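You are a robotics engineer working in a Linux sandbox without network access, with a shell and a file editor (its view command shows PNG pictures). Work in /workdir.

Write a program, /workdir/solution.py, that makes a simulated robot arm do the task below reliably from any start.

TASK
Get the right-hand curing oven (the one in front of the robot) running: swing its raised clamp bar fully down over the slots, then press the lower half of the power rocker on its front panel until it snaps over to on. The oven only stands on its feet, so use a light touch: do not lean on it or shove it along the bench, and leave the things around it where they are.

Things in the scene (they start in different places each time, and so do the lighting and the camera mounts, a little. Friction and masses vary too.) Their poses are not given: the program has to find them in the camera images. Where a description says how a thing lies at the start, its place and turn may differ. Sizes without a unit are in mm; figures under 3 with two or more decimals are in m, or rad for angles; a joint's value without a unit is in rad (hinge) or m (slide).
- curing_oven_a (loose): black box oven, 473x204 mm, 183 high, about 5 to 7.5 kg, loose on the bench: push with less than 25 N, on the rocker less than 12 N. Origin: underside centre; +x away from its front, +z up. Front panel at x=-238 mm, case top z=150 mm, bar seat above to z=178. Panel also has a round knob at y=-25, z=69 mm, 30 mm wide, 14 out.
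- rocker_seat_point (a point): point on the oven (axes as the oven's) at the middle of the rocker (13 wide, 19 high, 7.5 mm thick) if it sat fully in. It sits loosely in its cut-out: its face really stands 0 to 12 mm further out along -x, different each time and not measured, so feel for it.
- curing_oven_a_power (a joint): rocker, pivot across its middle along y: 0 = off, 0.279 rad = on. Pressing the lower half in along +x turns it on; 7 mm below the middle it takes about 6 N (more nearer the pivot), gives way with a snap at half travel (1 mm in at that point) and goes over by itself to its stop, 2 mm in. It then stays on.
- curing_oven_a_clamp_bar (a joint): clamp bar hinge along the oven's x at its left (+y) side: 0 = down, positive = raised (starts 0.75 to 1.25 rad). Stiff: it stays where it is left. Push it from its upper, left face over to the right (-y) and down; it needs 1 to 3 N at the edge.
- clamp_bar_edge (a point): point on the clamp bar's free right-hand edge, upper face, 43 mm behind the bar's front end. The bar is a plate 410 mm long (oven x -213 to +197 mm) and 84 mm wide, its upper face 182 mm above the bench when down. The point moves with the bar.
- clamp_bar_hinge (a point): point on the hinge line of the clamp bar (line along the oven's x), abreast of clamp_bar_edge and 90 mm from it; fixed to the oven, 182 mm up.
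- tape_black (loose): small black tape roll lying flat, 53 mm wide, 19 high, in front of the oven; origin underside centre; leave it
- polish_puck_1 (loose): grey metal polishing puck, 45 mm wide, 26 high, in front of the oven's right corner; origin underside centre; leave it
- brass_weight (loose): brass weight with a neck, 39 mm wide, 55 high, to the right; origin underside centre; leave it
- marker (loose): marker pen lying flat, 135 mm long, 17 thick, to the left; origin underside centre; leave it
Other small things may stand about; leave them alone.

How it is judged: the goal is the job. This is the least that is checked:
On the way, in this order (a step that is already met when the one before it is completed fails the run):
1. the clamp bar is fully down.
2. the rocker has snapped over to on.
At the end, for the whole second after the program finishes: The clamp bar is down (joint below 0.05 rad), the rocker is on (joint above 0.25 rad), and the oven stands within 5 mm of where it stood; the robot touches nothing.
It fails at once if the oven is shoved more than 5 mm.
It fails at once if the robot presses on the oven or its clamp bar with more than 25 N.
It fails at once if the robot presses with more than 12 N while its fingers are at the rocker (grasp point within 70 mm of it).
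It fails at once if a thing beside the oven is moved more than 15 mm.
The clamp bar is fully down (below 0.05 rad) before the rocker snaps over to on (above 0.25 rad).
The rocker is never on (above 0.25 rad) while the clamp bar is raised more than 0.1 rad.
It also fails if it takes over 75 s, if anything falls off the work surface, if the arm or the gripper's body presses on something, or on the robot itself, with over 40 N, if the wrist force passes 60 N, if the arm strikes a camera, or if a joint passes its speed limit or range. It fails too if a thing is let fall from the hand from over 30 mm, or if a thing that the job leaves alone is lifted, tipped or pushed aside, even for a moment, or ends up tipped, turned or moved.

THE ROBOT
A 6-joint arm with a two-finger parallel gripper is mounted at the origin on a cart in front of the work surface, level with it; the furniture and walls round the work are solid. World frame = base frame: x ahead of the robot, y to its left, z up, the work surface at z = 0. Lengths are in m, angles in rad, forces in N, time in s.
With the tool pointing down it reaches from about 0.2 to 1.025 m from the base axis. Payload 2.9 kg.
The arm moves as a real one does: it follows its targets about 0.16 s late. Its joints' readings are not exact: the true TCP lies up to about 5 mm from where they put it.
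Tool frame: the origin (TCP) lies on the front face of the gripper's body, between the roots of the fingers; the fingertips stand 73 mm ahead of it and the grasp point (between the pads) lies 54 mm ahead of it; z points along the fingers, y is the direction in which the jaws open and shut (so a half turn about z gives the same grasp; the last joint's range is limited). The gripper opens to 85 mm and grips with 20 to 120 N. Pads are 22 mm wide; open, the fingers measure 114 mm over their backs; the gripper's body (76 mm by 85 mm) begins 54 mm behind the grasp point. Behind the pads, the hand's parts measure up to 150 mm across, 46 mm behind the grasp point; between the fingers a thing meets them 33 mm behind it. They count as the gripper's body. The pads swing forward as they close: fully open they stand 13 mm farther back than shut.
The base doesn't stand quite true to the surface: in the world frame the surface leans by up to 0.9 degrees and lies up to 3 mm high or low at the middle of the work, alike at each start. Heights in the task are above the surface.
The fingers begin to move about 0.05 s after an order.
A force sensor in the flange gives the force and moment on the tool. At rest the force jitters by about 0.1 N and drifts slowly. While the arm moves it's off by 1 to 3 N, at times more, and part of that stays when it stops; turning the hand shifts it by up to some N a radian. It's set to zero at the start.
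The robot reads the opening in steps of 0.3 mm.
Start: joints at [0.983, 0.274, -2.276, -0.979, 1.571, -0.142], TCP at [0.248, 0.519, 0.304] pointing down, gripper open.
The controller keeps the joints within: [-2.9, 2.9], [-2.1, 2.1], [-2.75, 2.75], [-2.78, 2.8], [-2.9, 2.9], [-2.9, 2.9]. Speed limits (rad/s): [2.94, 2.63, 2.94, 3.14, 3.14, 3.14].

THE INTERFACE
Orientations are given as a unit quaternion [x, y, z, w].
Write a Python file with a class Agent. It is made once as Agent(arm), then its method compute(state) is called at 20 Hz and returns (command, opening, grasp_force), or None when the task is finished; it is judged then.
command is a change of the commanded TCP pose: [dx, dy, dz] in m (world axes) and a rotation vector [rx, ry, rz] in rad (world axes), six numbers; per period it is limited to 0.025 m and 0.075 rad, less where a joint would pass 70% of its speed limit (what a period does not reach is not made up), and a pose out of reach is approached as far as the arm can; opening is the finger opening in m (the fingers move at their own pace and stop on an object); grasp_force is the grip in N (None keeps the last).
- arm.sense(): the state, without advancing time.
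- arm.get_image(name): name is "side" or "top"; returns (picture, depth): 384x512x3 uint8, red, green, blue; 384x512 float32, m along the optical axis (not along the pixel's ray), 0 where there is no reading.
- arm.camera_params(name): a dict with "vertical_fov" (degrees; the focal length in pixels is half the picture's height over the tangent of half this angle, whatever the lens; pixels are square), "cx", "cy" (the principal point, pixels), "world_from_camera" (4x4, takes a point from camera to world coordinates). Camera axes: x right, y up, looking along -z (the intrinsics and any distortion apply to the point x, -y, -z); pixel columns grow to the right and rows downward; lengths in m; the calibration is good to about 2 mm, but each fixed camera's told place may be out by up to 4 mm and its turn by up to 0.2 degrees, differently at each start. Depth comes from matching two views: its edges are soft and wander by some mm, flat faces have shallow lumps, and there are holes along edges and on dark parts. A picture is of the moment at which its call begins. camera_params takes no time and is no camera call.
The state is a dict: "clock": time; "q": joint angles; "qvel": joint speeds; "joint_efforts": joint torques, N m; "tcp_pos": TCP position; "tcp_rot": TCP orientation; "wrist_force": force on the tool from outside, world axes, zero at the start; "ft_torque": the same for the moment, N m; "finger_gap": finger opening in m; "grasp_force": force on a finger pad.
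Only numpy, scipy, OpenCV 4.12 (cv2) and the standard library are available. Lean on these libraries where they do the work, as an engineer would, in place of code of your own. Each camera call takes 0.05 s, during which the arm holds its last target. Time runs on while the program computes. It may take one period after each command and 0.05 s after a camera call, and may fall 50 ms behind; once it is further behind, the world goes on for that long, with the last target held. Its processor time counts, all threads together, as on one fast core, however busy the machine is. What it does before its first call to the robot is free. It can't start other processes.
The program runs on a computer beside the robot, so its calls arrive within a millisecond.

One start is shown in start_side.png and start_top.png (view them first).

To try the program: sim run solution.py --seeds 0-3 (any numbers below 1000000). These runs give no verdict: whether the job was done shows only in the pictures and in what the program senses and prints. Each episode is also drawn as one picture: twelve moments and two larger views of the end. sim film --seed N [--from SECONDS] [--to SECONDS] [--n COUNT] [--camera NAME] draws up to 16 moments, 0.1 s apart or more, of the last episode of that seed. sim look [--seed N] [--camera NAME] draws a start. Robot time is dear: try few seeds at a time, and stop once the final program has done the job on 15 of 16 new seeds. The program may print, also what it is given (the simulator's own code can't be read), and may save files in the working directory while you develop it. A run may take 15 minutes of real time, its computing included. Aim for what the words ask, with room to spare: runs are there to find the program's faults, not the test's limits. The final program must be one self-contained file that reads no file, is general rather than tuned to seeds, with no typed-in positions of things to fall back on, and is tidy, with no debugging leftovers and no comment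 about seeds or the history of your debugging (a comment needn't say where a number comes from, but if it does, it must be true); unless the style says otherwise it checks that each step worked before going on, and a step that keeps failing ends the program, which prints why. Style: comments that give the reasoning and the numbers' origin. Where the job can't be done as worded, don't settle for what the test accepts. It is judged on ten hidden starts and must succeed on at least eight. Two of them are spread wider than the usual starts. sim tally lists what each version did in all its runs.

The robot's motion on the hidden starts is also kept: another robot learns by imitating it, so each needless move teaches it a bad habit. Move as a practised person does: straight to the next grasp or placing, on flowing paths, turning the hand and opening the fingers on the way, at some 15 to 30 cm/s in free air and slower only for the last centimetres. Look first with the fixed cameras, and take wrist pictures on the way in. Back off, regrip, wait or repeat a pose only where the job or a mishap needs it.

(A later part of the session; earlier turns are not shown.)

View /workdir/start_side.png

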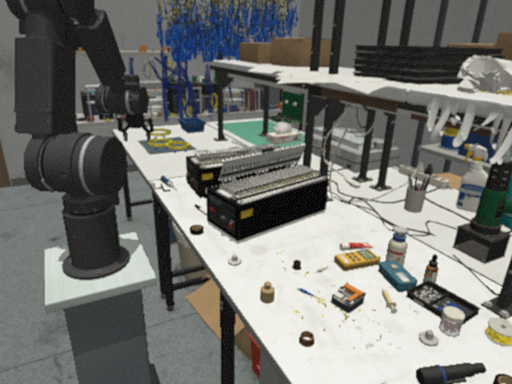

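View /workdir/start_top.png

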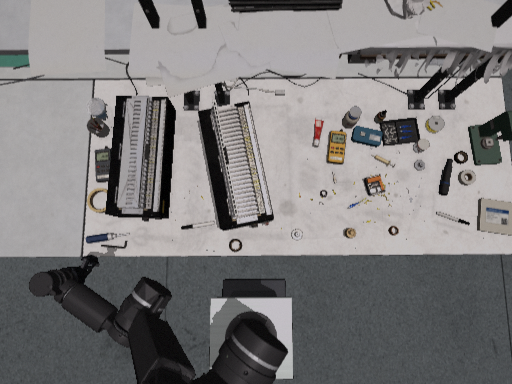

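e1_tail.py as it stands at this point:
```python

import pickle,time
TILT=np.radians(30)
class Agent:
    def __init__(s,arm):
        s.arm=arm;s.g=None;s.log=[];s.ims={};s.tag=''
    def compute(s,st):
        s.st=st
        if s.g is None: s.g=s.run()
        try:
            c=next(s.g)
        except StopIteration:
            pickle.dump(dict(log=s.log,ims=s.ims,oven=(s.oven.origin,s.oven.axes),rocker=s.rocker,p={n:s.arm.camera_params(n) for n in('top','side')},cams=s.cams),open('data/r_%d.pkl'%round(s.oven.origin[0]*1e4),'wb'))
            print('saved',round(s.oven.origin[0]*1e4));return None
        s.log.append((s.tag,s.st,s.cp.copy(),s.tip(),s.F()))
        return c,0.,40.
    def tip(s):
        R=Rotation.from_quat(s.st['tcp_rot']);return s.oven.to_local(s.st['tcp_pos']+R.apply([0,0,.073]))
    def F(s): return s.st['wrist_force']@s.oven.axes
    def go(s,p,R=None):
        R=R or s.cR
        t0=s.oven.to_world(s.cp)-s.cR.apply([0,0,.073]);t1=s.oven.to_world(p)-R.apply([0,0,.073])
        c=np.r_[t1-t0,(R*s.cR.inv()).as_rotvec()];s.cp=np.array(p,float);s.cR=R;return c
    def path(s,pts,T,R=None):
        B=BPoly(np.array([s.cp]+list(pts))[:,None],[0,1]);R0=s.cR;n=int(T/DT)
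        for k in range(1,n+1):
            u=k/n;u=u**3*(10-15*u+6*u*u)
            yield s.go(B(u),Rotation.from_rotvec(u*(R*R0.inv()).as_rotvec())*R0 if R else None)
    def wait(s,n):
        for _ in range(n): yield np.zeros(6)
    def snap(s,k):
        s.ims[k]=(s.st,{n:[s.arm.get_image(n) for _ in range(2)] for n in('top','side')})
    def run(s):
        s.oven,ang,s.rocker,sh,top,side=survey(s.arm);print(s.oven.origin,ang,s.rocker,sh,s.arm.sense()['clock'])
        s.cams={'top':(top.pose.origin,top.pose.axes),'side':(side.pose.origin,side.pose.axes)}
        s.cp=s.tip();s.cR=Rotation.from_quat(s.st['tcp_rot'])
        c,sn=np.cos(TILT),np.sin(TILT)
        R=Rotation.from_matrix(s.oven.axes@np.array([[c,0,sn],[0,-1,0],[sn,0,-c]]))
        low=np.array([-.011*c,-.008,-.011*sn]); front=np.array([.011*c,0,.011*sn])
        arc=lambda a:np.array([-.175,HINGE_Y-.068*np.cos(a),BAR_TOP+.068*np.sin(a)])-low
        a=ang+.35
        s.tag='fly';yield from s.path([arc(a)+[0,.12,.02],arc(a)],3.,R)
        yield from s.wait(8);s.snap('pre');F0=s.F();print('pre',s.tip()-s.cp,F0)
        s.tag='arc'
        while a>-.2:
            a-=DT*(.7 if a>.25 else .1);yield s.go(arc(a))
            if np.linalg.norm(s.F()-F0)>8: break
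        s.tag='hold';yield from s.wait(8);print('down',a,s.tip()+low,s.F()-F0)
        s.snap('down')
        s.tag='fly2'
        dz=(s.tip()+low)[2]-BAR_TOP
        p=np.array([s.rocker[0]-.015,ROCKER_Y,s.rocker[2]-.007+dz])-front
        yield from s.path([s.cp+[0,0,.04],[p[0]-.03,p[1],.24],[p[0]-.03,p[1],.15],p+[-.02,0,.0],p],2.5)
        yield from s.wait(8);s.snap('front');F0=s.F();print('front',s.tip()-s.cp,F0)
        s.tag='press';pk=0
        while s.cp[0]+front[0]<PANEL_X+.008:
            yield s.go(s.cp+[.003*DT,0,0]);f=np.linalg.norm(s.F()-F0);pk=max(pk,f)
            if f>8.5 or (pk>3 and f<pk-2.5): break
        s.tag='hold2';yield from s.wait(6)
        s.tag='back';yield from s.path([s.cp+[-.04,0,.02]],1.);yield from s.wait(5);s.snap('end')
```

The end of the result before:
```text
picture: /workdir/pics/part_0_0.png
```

```bash
cd /workdir; cat > e2.py <<'E'
import numpy as np,pickle
from scipy.spatial.transform import Rotation as Ro
class Agent:
    def __init__(s,arm): s.log=[];s.k=0;s.prev=(np.zeros(3),Ro.identity())
    def compute(s,st):
        s.k+=1;t=min(s.k*.05,7);e=np.sin(np.pi*t/7)**2
        p=np.array([.12*e*(1+.5*np.sin(1.5*t)),-.2*e,.1*e*(1+.5*np.sin(2.1*t))]);R=Ro.from_rotvec(e*np.array([.3*np.sin(1.7*t),.3*np.sin(1.3*t+1),.6*np.sin(t)]))
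        c=np.r_[p-s.prev[0],(R*s.prev[1].inv()).as_rotvec()];s.prev=(p,R)
        s.log.append((st,c))
        if s.k>155: pickle.dump(s.log,open('data/kin.pkl','wb'));return None
        return c,0.,40.
E
sim run e2.py --seeds 0
cat > kin.py <<'E'
import numpy as np,pickle
from scipy.spatial.transform import Rotation as Ro
from scipy.optimize import least_squares
np.set_printoptions(precision=4,suppress=True,linewidth=200)
L=pickle.load(open('data/kin.pkl','rb'))
q=np.array([s['q'] for s,c in L]);P=np.array([s['tcp_pos'] for s,c in L]);R=Ro.from_quat([s['tcp_rot'] for s,c in L])
print(q.min(0),q.max(0))
def fk(v,q):
    W=v[:18].reshape(6,3);W=W/np.linalg.norm(W,axis=1)[:,None];A=v[18:36].reshape(6,3)
    p=np.tile(P[0],(len(q),1));r=Ro.from_quat(np.tile(R[0].as_quat(),(len(q),1)))
    for j in range(5,-1,-1):
        g=Ro.from_rotvec((q[:,j]-q0[j])[:,None]*W[j]);p=g.apply(p-A[j])+A[j];r=g*r
    return p,r
q0=q[0]
def res(v):
    p,r=fk(v,q);W=v[:18].reshape(6,3);A=v[18:].reshape(6,3)
    return np.r_[(p-P).ravel(),.3*(r*R.inv()).as_rotvec().ravel(),np.linalg.norm(W,axis=1)-1,(W*A).sum(1)]
s=least_squares(res,np.r_[np.tile([.1,.1,1],6),np.zeros(18)])
print(np.abs(s.fun).max())
W=s.x[:18].reshape(6,3);A=s.x[18:].reshape(6,3);z=Ro.from_rotvec([0,0,-q0[0]])
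print(np.c_[z.apply(W),z.apply(A)],z.apply(P[0]))
E
python3 kin.py
```

```text
seed 0: ran (9.05 s)
  peaks (forces smoothed over 0.04 s; joint_speed as a share of its limit): {'wrist_N': 0.67, 'joint_speed': 0.19}
seed 0 drawn, picture: /workdir/pics/film_8_0.png
1 run
[ 0.5267 -0.274  -2.4849 -1.0001  1.1941 -0.7161] [ 0.9827  0.2743 -2.2709 -0.5994  1.8358 -0.1125]
6.055250159574069e-12
[[ 0.      0.      1.      0.     -0.     -0.    ]
 [ 0.      1.     -0.      0.     -0.      0.3215]
 [-0.     -1.     -0.      0.1241 -0.      0.7624]
 [ 0.      1.      0.      0.3284 -0.      0.458 ]
 [ 1.      0.     -0.0012  0.0006  0.0815  0.4584]
 [-0.0012  0.     -1.      0.5685  0.0815 -0.0007]] [0.5689 0.0815 0.3034]
```

```bash
cd /workdir; cat >> kin.py <<'E'
np.set_printoptions(precision=6)
def fk2(q):
    r=Ro.identity();p=np.zeros(3)
    Rz=lambda a:Ro.from_rotvec([0,0,a]);Ry=lambda a:Ro.from_rotvec([0,a,0])
    return
Wl=z.apply(W);Al=z.apply(A);Pl=z.apply(P[0])
print('sh',Al[1],'ua',np.linalg.norm(Al[2]-Al[1]),'fa',np.linalg.norm(Al[3]-Al[2]))
for j in (2,3): d=Al[j]-Al[j-1];print(np.arctan2(d[0],d[2]))
print(q0[1],q0[1]-q0[2],q0[1]-q0[2]+q0[3],np.arctan2(Wl[4,0],Wl[4,2]))
d=Pl-Al[3];print('l4',d@Wl[4],'tool',d@Wl[5],'lat',d[1]);print((z*R[0]).as_matrix(),q0)
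E
python3 kin.py | tail -12
cat > feas.py <<'E'
import numpy as np
from scipy.spatial.transform import Rotation as Ro
def ik(p,R,flip):
    zt=R[:,2];w=p-.155*zt;r=np.hypot(*w[:2]);q1=np.arctan2(w[1],w[0])-np.arcsin(min(1,.0815/r))
    B=Ro.from_rotvec([0,0,-q1]).as_matrix();zl=B@zt;wl=B@w
    q5=np.arccos(-zl[1])*flip;s=np.sin(q5);phi=np.arctan2(-zl[2]/s,zl[0]/s)%(2*np.pi)
    a=np.array([wl[0]-.24*np.sin(phi),wl[2]-.24*np.cos(phi)-.3215]);d=np.linalg.norm(a)
    c=(d*d-.458**2-.3666**2)/(2*.458*.3666);q3=-np.arccos(np.clip(c,-1,1))
    return q3,q5,a[0],a[1]+.3215
# hand corner points relative to tip
H=[(x,y,z) for (hx,hy,z) in((.011,.008,0),(.014,.018,-.03),(.019,.064,-.055),(.019,.064,-.075),(.038,.043,-.073),(.04,.043,-.15)) for x in(-hx,0,hx) for y in(-hy,0,hy)]
H=np.array(H);H=np.vstack([H,(H[:-9]+H[9:])/2])
rng=np.random.default_rng(0);Rs=Ro.random(60000,rng).as_matrix();Rs=Rs[(Rs[:,0,2]>.15)&(Rs[:,2,2]<-.1)]
for name,(x,y,yaw) in dict(near=(.65,-.05,0),s3=(.6746,-.082,-.01),s0=(.689,.04,.24),far=(.72,.03,.2)).items():
  O=Ro.from_rotvec([0,0,yaw]).as_matrix()
  for flip in(1,-1):
    n=0;best=[]
    for R in Rs:
        h=H@R.T;k=np.argmax(h[:9,0]);tip=np.array([-.248,-.074,.055])-h[k];h=h+tip
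        far=h[9:54]
        cl=np.maximum.reduce([-.238-h[:,0],-.102-h[:,1],h[:,2]-.16]).min()
        if cl<.0095 or h[:,2].min()<.038: continue
        q3,q5,r,zz=ik(O@(tip-.073*R[:,2])+[x,y,0],O@R,flip)
        if q3>-2.68 and r>.16 and abs(q5)<2.8 and abs(q5)>.3: n+=1;best.append((q3,*R[:,2]))
    print(name,flip,n,np.round(max(best),2) if best else '',np.round(min(best,key=lambda b:b[3]),2) if best else '')
E
python3 feas.py
```

```text
 [-0.     -1.     -0.      0.1241 -0.      0.7624]
 [ 0.      1.      0.      0.3284 -0.      0.458 ]
 [ 1.      0.     -0.0012  0.0006  0.0815  0.4584]
 [-0.0012  0.     -1.      0.5685  0.0815 -0.0007]] [0.5689 0.0815 0.3034]
sh [ 0.      -0.       0.32153] ua 0.4580399999976399 fa 0.36667999999973283
0.27428549920056017
2.550469768231871
0.27428549920322565 2.55046976823522 1.5720043643630692 1.5720043643629353
l4 0.240660000000141 tool 0.1543003299061033 lat 0.08152062444826066
[[ 0.989889  0.141839 -0.001208]
 [ 0.141839 -0.98989   0.000004]
 [-0.001195 -0.000175 -0.999999]] [ 0.982698  0.274285 -2.276184 -0.978465  1.5708   -0.142319]
near 1 17 [-2.31  0.31  0.9  -0.29] [-2.63  0.22  0.7  -0.68]
near -1 843 [-1.16  0.31  0.9  -0.29] [-1.6   0.33  0.16 -0.93]
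s3 1 57 [-2.22  0.31  0.9  -0.29] [-2.67  0.27  0.57 -0.77]
s3 -1 843 [-1.02  0.31  0.9  -0.29] [-1.47  0.33  0.16 -0.93]
s0 1 154 [-2.09  0.31  0.9  -0.29] [-2.68  0.29  0.38 -0.88]
s0 -1 843 [-0.85  0.31  0.8  -0.52] [-1.36  0.33  0.16 -0.93]
far 1 522 [-2.07  0.31  0.9  -0.29] [-2.67  0.33  0.16 -0.93]
far -1 843 [-0.74  0.31  0.8  -0.52] [-1.27  0.33  0.16 -0.93]
```

```bash
cd /workdir; cat > kin_part.py <<'E'


SHOULDER_Z, UPPER_ARM, FOREARM = 0.32153, 0.45804, 0.36668
WRIST_LINK, WRIST_SIDE, WRIST_TO_TCP = 0.24066, 0.08152, 0.15430
TCP_TO_TIP = 0.073
MOUNT = Rotation.from_matrix([[0, -1, 0], [0, 0, -1], [1, 0, 0]])


def wrist_of(q):
    return np.array([q[1] - q[2] + q[3], q[4], q[5]])


def wrist_for(tip, hand):
    centre = tip - hand.apply([0, 0, WRIST_TO_TCP + TCP_TO_TIP])
    base = np.arctan2(centre[1], centre[0]) - np.arcsin(WRIST_SIDE / np.hypot(*centre[:2]))
    a, b, c = (Rotation.from_euler("Z", -base) * hand * MOUNT.inv()).as_euler("YZY")
    return np.array([a % (2 * np.pi), -b, c])


def posture(tips, wrists):
    pitch, q5, q6 = wrists.T
    local = Rotation.from_euler("YZ", np.c_[pitch, q5]) * MOUNT * Rotation.from_euler("Z", q6[:, None])
    reach = local.apply([0, 0, WRIST_TO_TCP + TCP_TO_TIP])
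    side = WRIST_SIDE + reach[:, 1]
    out = np.sqrt(tips[:, 0] ** 2 + tips[:, 1] ** 2 - side ** 2)
    q1 = np.arctan2(tips[:, 1], tips[:, 0]) - np.arctan2(side, out)
    r = out - reach[:, 0] - WRIST_LINK * np.sin(pitch)
    h = tips[:, 2] - reach[:, 2] - WRIST_LINK * np.cos(pitch) - SHOULDER_Z
    bend = np.arccos((r * r + h * h - UPPER_ARM ** 2 - FOREARM ** 2) / (2 * UPPER_ARM * FOREARM))
    q2 = np.arctan2(r, h) - np.arctan2(FOREARM * np.sin(bend), UPPER_ARM + FOREARM * np.cos(bend))
    return np.c_[q1, q2, -bend, pitch - q2 - bend, q5, q6], Rotation.from_euler("Z", q1[:, None]) * local
E
cat > t2.py <<'E'
exec(open('core.py').read()+open('kin_part.py').read())
import pickle
np.set_printoptions(precision=3,suppress=True,linewidth=200)
L=pickle.load(open('data/kin.pkl','rb'));st=L[70][0];R=Rotation.from_quat(st['tcp_rot']);tip=st['tcp_pos']+R.apply([0,0,.073])
q,Rr=posture(tip[None],wrist_of(st['q'])[None]);print((q-st['q'])*1e3,(Rr*R.inv()).magnitude())
st=L[0][0];R=Rotation.from_quat(st['tcp_rot']);tip0=st['tcp_pos']+R.apply([0,0,.073])
t=np.radians(40);c,sn=np.cos(t),np.sin(t)
H=Rotation.from_euler('Z',.1)*Rotation.from_matrix([[-c,0,sn],[0,1,0],[-sn,0,-c]])
tip=np.array([.52,.05,.26])
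cen=tip-H.apply([0,0,.2273]);base=np.arctan2(cen[1],cen[0])-np.arcsin(WRIST_SIDE/np.hypot(*cen[:2]))
print((Rotation.from_euler("Z", -base) * H * MOUNT.inv()).as_euler("YZY"))
E
python3 t2.py
```

```text
[[ 0. -0. -0.  0.  0.  0.]] [0.]
[ 0.885  1.714 -2.969]
```

```bash
cd /workdir; python3 - <<'E'
s=open('kin_part.py').read()
s=s.replace("return np.array([a % (2 * np.pi), -b, c])","return np.array([a + np.pi, -b, -c % (2 * np.pi) - np.pi])")
open('kin_part.py','w').write(s)
E
cat > e3_tail.py <<'E'

import pickle,time
TILT=np.radians(40)
def schedule(cost,ramp=.4,r0=0,r1=0):
    S=np.r_[0,np.cumsum(cost)];T=S[-1]+ramp;n=int(np.ceil(T/DT));t=(np.arange(n)+.5)/n*T
    e=lambda u:np.sin(np.pi/2*np.clip(u,0,1))**2
    r=np.cumsum(e(t/ramp)*e((T-t)/ramp));return np.interp(r/r[-1]*S[-1],S,np.linspace(0,1,len(S)))
class Agent:
    def __init__(s,arm):
        s.arm=arm;s.g=None;s.log=[];s.ims={};s.tag=''
    def save(s):
        pickle.dump(dict(log=s.log,ims=s.ims,oven=(s.oven.origin,s.oven.axes),rocker=s.rocker,p={n:s.arm.camera_params(n) for n in('top','side')},cams=s.cams,plan=s.plan),open('data/r_%d.pkl'%round(s.oven.origin[0]*1e3),'wb'))
    def compute(s,st):
        s.st=st
        if s.g is None: s.g=s.run()
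        try:
            c=next(s.g)
        except StopIteration:
            s.save();print('saved',round(s.oven.origin[0]*1e3));return None
        s.log.append((s.tag,s.st,s.cp.copy(),s.tip(),s.F()))
        return c,0.,40.
    def tip(s):
        R=Rotation.from_quat(s.st['tcp_rot']);return s.oven.to_local(s.st['tcp_pos']+R.apply([0,0,.073]))
    def F(s): return s.st['wrist_force']@s.oven.axes
    def go(s,p,R=None):
        R=s.cR if R is None else R
        t0=s.oven.to_world(s.cp)-s.cR.apply([0,0,.073]);t1=s.oven.to_world(p)-R.apply([0,0,.073])
        c=np.r_[t1-t0,(R*s.cR.inv()).as_rotvec()];s.cp=np.array(p,float);s.cR=R;return c
    def path(s,pts,T):
        B=BPoly(np.array([s.cp]+list(pts))[:,None],[0,1]);n=int(T/DT)
        for k in range(1,n+1):
            u=k/n;u=u**3*(10-15*u+6*u*u)
            yield s.go(B(u))
    def wait(s,n):
        for _ in range(n): yield np.zeros(6)
    def snap(s,k):
        s.ims[k]=(s.st,{n:[s.arm.get_image(n) for _ in range(2)] for n in('top','side')});s.save()
    def run(s):
        s.oven,ang,s.rocker,sh,top,side=survey(s.arm);print(s.oven.origin,ang,s.rocker,sh,s.arm.sense()['clock'])
        s.cams={'top':(top.pose.origin,top.pose.axes),'side':(side.pose.origin,side.pose.axes)}
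        s.cp=s.tip();s.cR=Rotation.from_quat(s.st['tcp_rot'])
        c,sn=np.cos(TILT),np.sin(TILT)
        R=Rotation.from_matrix(s.oven.axes@np.array([[-c,0,sn],[0,1,0],[-sn,0,-c]]))
        low=np.array([-.011*c,-.008,-.011*sn]); front=np.array([.011*c,0,.011*sn])
        arc=lambda a:np.array([-.175,HINGE_Y-.068*np.cos(a),BAR_TOP+.068*np.sin(a)])-low
        a=ang+.35
        B=BPoly(np.array([s.cp,(s.cp+arc(a))/2+[0,0,.05],arc(a)+[-.03,.10,.04],arc(a)])[:,None],[0,1])
        w0=wrist_of(s.st['q']);w1=wrist_for(s.oven.to_world(arc(a)),R)
        def at(u):
            return posture(s.oven.to_world(B(u)),w0+u[:,None]*(w1-w0))
        u=np.linspace(0,1,101);q,H=at(u)
        cost=np.maximum.reduce([np.linalg.norm(np.diff(B(u),axis=0),axis=1)/.28,(H[1:]*H[:-1].inv()).magnitude()/1.3,np.abs(np.diff(q,axis=0)).max(1)/1.5])
        u=schedule(cost,.6);q,H=at(u);s.plan=q;print(len(u)*DT,q[-1])
        s.tag='fly'
        for k,(p,h) in enumerate(zip(B(u),H)):
            yield s.go(p,h)
            if np.abs(q[:k+1]-s.st['q']).max(1).min()>.25: print('off plan',k);return
        yield from s.wait(8);s.snap('pre');F0=s.F();print('pre',s.tip()-s.cp,F0,s.st['q']-q[-1])
        if np.linalg.norm(s.tip()-s.cp)>.004: return
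        s.tag='arc'
        while a>-.2:
            a-=DT*(.7 if a>.2 else .06);yield s.go(arc(a))
            if a<.15 and s.F()[2]-F0[2]>7: break
        s.tag='hold';yield from s.wait(8);print('down',a,s.tip()+low,s.F()-F0)
        dz=(s.tip()+low)[2]-BAR_TOP
        s.snap('down')
        s.tag='fly2'
        p=np.array([s.rocker[0]-.015,ROCKER_Y,s.rocker[2]-.007+dz])-front
        yield from s.path([s.cp+[0,0,.04],[p[0]-.03,p[1],.24],[p[0]-.03,p[1],.15],p+[-.02,0,.0],p],2.5)
        yield from s.wait(8);s.snap('front');F0=s.F();print('front',s.tip()-s.cp,F0,s.st['q'])
        s.tag='press';pk=0
        while s.cp[0]+front[0]<PANEL_X+.008:
            yield s.go(s.cp+[.003*DT,0,0]);f=np.linalg.norm(s.F()-F0);pk=max(pk,f)
            if f>8.5 or (pk>3 and f<pk-2.5): break
        s.tag='hold2';yield from s.wait(6)
        s.tag='back';yield from s.path([s.cp+[-.04,0,.02]],1.);yield from s.wait(5);s.snap('end')
E
cat core.py kin_part.py e3_tail.py > e3.py; sim run e3.py --seeds 0
```

```text
seed 0: ran (5.67 s, 0.07 s of it while the program computed)
  peaks (forces smoothed over 0.04 s; joint_speed as a share of its limit): {'wrist_N': 1.51, 'joint_speed': 0.47}
  printed:
    [ 0.68864062  0.03946735 -0.00311869] 1.2125897661137515 [-0.25563915 -0.074       0.06204476] 1.0 0.3167
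    3.45 [-0.15726618  0.50580045 -1.47405257  2.08351636 -1.81901993 -0.31789814]
    pre [-0.00036552  0.00492624  0.00127077] [-8.80692316 -8.72316497 -4.74897239] [ 0.02373195 -0.0056086  -0.00064073  0.00048467  0.03365163  0.04016226]
    saved 689
seed 0 drawn, picture: /workdir/pics/film_9_0.png
1 run
```

```bash
cd /workdir; cat > l.py <<'E'
import pickle,sys,numpy as np
np.set_printoptions(precision=3,suppress=True,linewidth=220)
d=pickle.load(open(f'data/r_{sys.argv[1]}.pkl','rb'));tags=sys.argv[2].split(',');step=int(sys.argv[3]) if len(sys.argv)>3 else 1
for k,(tag,st,cp,tip,F) in enumerate(d['log']):
    if tag in tags and k%step==0:
        print(tag,'%.2f'%st['clock'],(cp*1e3).round(2),(tip*1e3).round(2),F.round(1),*( [st['q'],d['plan'][min(max(k-4,0),len(d['plan'])-1)]] if tag=='fly' else [(st['ft_torque']@d['oven'][1]).round(2),st['finger_gap']]))
E
python3 l.py 689 fly 2
```

View /workdir/pics/film_9_0.png

```text
fly 0.00 [-314.71  570.4   232.19] [-314.72  570.45  232.18] [0. 0. 0.] [ 0.983  0.274 -2.276 -0.978  1.571 -0.142] [ 0.983  0.274 -2.276 -0.978  1.571 -0.142]
fly 0.42 [-314.28  568.92  232.55] [-314.73  570.45  232.16] [-0.2  0.  -0. ] [ 0.983  0.274 -2.276 -0.978  1.571 -0.142] [ 0.983  0.274 -2.276 -0.978  1.571 -0.142]
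fly 0.52 [-312.75  563.63  233.83] [-314.73  570.45  232.17] [ 0.1 -0.2 -0. ] [ 0.983  0.274 -2.276 -0.978  1.571 -0.142] [ 0.983  0.274 -2.276 -0.978  1.571 -0.142]
fly 0.62 [-309.62  552.82  236.42] [-314.73  567.89  230.28] [-0.5  0.5 -0.6] [ 0.983  0.274 -2.274 -0.965  1.562 -0.142] [ 0.983  0.271 -2.273 -0.968  1.564 -0.143]
fly 0.72 [-304.79  536.12  240.33] [-313.11  561.03  229.43] [-1.1  0.3 -0.9] [ 0.983  0.266 -2.263 -0.923  1.535 -0.142] [ 0.984  0.262 -2.264 -0.931  1.541 -0.144]
fly 0.82 [-298.88  515.63  244.97] [-309.29  549.33  231.61] [-1.6  0.5 -0.4] [ 0.983  0.25  -2.243 -0.849  1.486 -0.142] [ 0.985  0.244 -2.243 -0.858  1.492 -0.146]
fly 0.92 [-292.66  494.11  249.66] [-304.02  533.    236.05] [-0.7 -0.4 -3. ] [ 0.985  0.23  -2.212 -0.746  1.412 -0.147] [ 0.988  0.224 -2.211 -0.75   1.417 -0.15 ]
fly 1.02 [-286.6   473.09  254.03] [-297.7   513.86  241.99] [ 0.9 -0.1 -2.2] [ 0.988  0.214 -2.174 -0.63   1.321 -0.151] [ 0.991  0.209 -2.172 -0.626  1.322 -0.155]
fly 1.12 [-280.7   452.61  258.09] [-291.18  493.49  247.77] [-1.1  0.7 -2.7] [ 0.992  0.206 -2.137 -0.515  1.222 -0.157] [ 0.995  0.202 -2.135 -0.508  1.22  -0.16 ]
fly 1.22 [-274.93  432.6   261.84] [-285.09  472.75  252.58] [ 0.9 -0.5 -4.7] [ 0.995  0.205 -2.107 -0.41   1.121 -0.162] [ 0.999  0.202 -2.105 -0.401  1.118 -0.166]
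fly 1.32 [-269.29  413.02  265.3 ] [-279.18  452.29  258.41] [-2.3 -0.6 -5.1] [ 0.998  0.205 -2.083 -0.315  1.019 -0.167] [ 1.001  0.206 -2.081 -0.307  1.016 -0.171]
fly 1.42 [-263.76  393.79  268.47] [-273.3   432.39  264.96] [-1.6 -1.3 -5.8] [ 0.999  0.205 -2.067 -0.23   0.917 -0.173] [ 1.002  0.212 -2.065 -0.222  0.914 -0.176]
fly 1.52 [-258.31  374.85  271.36] [-267.89  413.15  269.48] [-0.2 -1.1 -5.3] [ 0.999  0.21  -2.059 -0.153  0.815 -0.178] [ 1.002  0.219 -2.057 -0.146  0.812 -0.182]
fly 1.62 [-252.93  356.13  273.98] [-263.22  395.24  272.54] [-1.8 -1.8 -5.3] [ 0.999  0.217 -2.057 -0.083  0.712 -0.184] [ 0.998  0.226 -2.056 -0.076  0.709 -0.187]
fly 1.72 [-247.59  337.56  276.32] [-256.38  378.99  277.28] [-0.7 -1.8 -6.4] [ 0.994  0.224 -2.057 -0.018  0.607 -0.19 ] [ 0.992  0.232 -2.062 -0.012  0.604 -0.192]
fly 1.82 [-242.28  319.08  278.38] [-249.56  361.68  281.35] [-1.8 -3.4 -7.4] [ 0.985  0.229 -2.065  0.043  0.501 -0.196] [ 0.982  0.237 -2.074  0.05   0.498 -0.198]
fly 1.92 [-236.97  300.61  280.14] [-244.44  342.7   283.33] [-1.  -5.1 -6.4] [ 0.97   0.231 -2.082  0.103  0.393 -0.202] [ 0.967  0.239 -2.09   0.11   0.391 -0.203]
fly 2.02 [-231.65  282.11  281.59] [-239.27  323.85  284.95] [-2.5 -5.7 -6.9] [ 0.95   0.232 -2.103  0.164  0.283 -0.209] [ 0.947  0.24  -2.11   0.171  0.28  -0.209]
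fly 2.12 [-226.29  263.5   282.7 ] [-233.64  305.38  285.42] [-3.4 -6.3 -5.9] [ 0.924  0.231 -2.126  0.223  0.169 -0.219] [ 0.921  0.237 -2.131  0.236  0.166 -0.215]
fly 2.22 [-220.91  244.79  283.42] [-231.22  286.5   283.86] [-6.1 -8.7 -7.9] [ 0.894  0.231 -2.14   0.311  0.064 -0.219] [ 0.888  0.231 -2.151  0.308  0.049 -0.221]
fly 2.32 [-215.49  225.98  283.72] [-223.56  271.75  285.15] [-2.9 -5.6 -5.2] [ 0.859  0.231 -2.142  0.397 -0.046 -0.215] [ 0.847  0.222 -2.169  0.39  -0.073 -0.227]
fly 2.42 [-210.06  207.14  283.55] [-218.23  253.19  284.65] [-3.3 -8.2 -7.3] [ 0.812  0.224 -2.15   0.496 -0.168 -0.215] [ 0.797  0.209 -2.18   0.484 -0.2   -0.234]
fly 2.52 [-204.66  188.45  282.85] [-213.53  233.61  284.37] [-4.6 -9.1 -7. ] [ 0.756  0.21  -2.153  0.609 -0.297 -0.215] [ 0.738  0.194 -2.182  0.595 -0.333 -0.241]
fly 2.62 [-199.6   170.94  281.68] [-211.19  212.99  281.77] [ -5.1 -10.2  -7.3] [ 0.69   0.195 -2.149  0.737 -0.432 -0.218] [ 0.669  0.178 -2.171  0.723 -0.471 -0.248]
fly 2.72 [-194.86  154.6   280.08] [-206.72  194.13  280.45] [-4.4 -8.7 -8.1] [ 0.616  0.184 -2.126  0.878 -0.57  -0.223] [ 0.591  0.165 -2.145  0.867 -0.613 -0.255]
fly 2.82 [-190.31  138.97  278.03] [-200.67  176.96  280.14] [ -5.2 -10.2  -6. ] [ 0.538  0.178 -2.086  1.024 -0.706 -0.229] [ 0.511  0.159 -2.104  1.015 -0.752 -0.263]
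fly 2.92 [-185.87  123.74  275.51] [-195.26  160.67  280.52] [ -4.7 -11.   -6.3] [ 0.458  0.178 -2.034  1.172 -0.84  -0.234] [ 0.429  0.163 -2.051  1.164 -0.887 -0.27 ]
fly 3.02 [-181.47  108.71  272.45] [-190.26  145.14  281.98] [ -7.9 -12.6  -3.9] [ 0.375  0.185 -1.972  1.319 -0.974 -0.239] [ 0.344  0.178 -1.986  1.313 -1.021 -0.277]
fly 3.12 [-177.3    94.55  268.98] [-185.49  130.03  280.52] [ -6.4 -10.5  -5.7] [ 0.289  0.209 -1.898  1.466 -1.111 -0.244] [ 0.257  0.206 -1.909  1.461 -1.157 -0.284]
fly 3.22 [-173.53   81.76  265.3 ] [-180.75  115.14  277.4 ] [ -8.2 -11.4  -4. ] [ 0.2    0.248 -1.814  1.611 -1.252 -0.25 ] [ 0.167  0.249 -1.822  1.609 -1.298 -0.291]
fly 3.32 [-170.47   71.48  261.93] [-176.04  100.76  273.86] [ -7.1 -12.2  -4.8] [ 0.111  0.299 -1.726  1.746 -1.39  -0.256] [ 0.078  0.303 -1.731  1.748 -1.436 -0.298]
fly 3.42 [-168.34   64.33  259.35] [-171.71   87.45  270.02] [-9.4 -9.9 -3.8] [ 0.029  0.356 -1.642  1.863 -1.519 -0.261] [-0.004  0.364 -1.643  1.871 -1.566 -0.305]
fly 3.52 [-167.12   60.27  257.79] [-168.21   76.19  266.03] [-7.3 -9.3 -5.5] [-0.039  0.411 -1.57   1.956 -1.626 -0.267] [-0.071  0.422 -1.569  1.967 -1.675 -0.31 ]
fly 3.62 [-166.64   58.67  257.16] [-166.08   68.08  262.48] [-8.7 -9.9 -5.9] [-0.088  0.455 -1.519  2.02  -1.705 -0.27 ] [-0.118  0.467 -1.517  2.032 -1.753 -0.314]
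fly 3.72 [-166.57   58.44  257.07] [-165.16   63.5   260.17] [-8.7 -9.4 -5.1] [-0.117  0.483 -1.49   2.057 -1.752 -0.273] [-0.145  0.493 -1.487  2.068 -1.798 -0.317]
fly 3.82 [-166.57   58.44  257.07] [-165.39   62.21  259.23] [-7.9 -9.2 -4.8] [-0.13   0.495 -1.478  2.075 -1.774 -0.275] [-0.156  0.504 -1.476  2.082 -1.816 -0.318]
fly 3.92 [-166.57   58.44  257.07] [-166.44   62.94  258.95] [-8.6 -8.7 -5.3] [-0.132  0.498 -1.476  2.081 -1.782 -0.276] [-0.157  0.506 -1.474  2.084 -1.819 -0.318]
fly 4.02 [-166.57   58.44  257.07] [-166.98   63.62  258.92] [-8.9 -8.2 -4.6] [-0.133  0.498 -1.476  2.083 -1.784 -0.277] [-0.157  0.506 -1.474  2.084 -1.819 -0.318]
fly 4.12 [-166.57   58.44  257.07] [-167.13   63.6   258.51] [-8.6 -8.8 -4.7] [-0.133  0.499 -1.475  2.084 -1.785 -0.278] [-0.157  0.506 -1.474  2.084 -1.819 -0.318]
```

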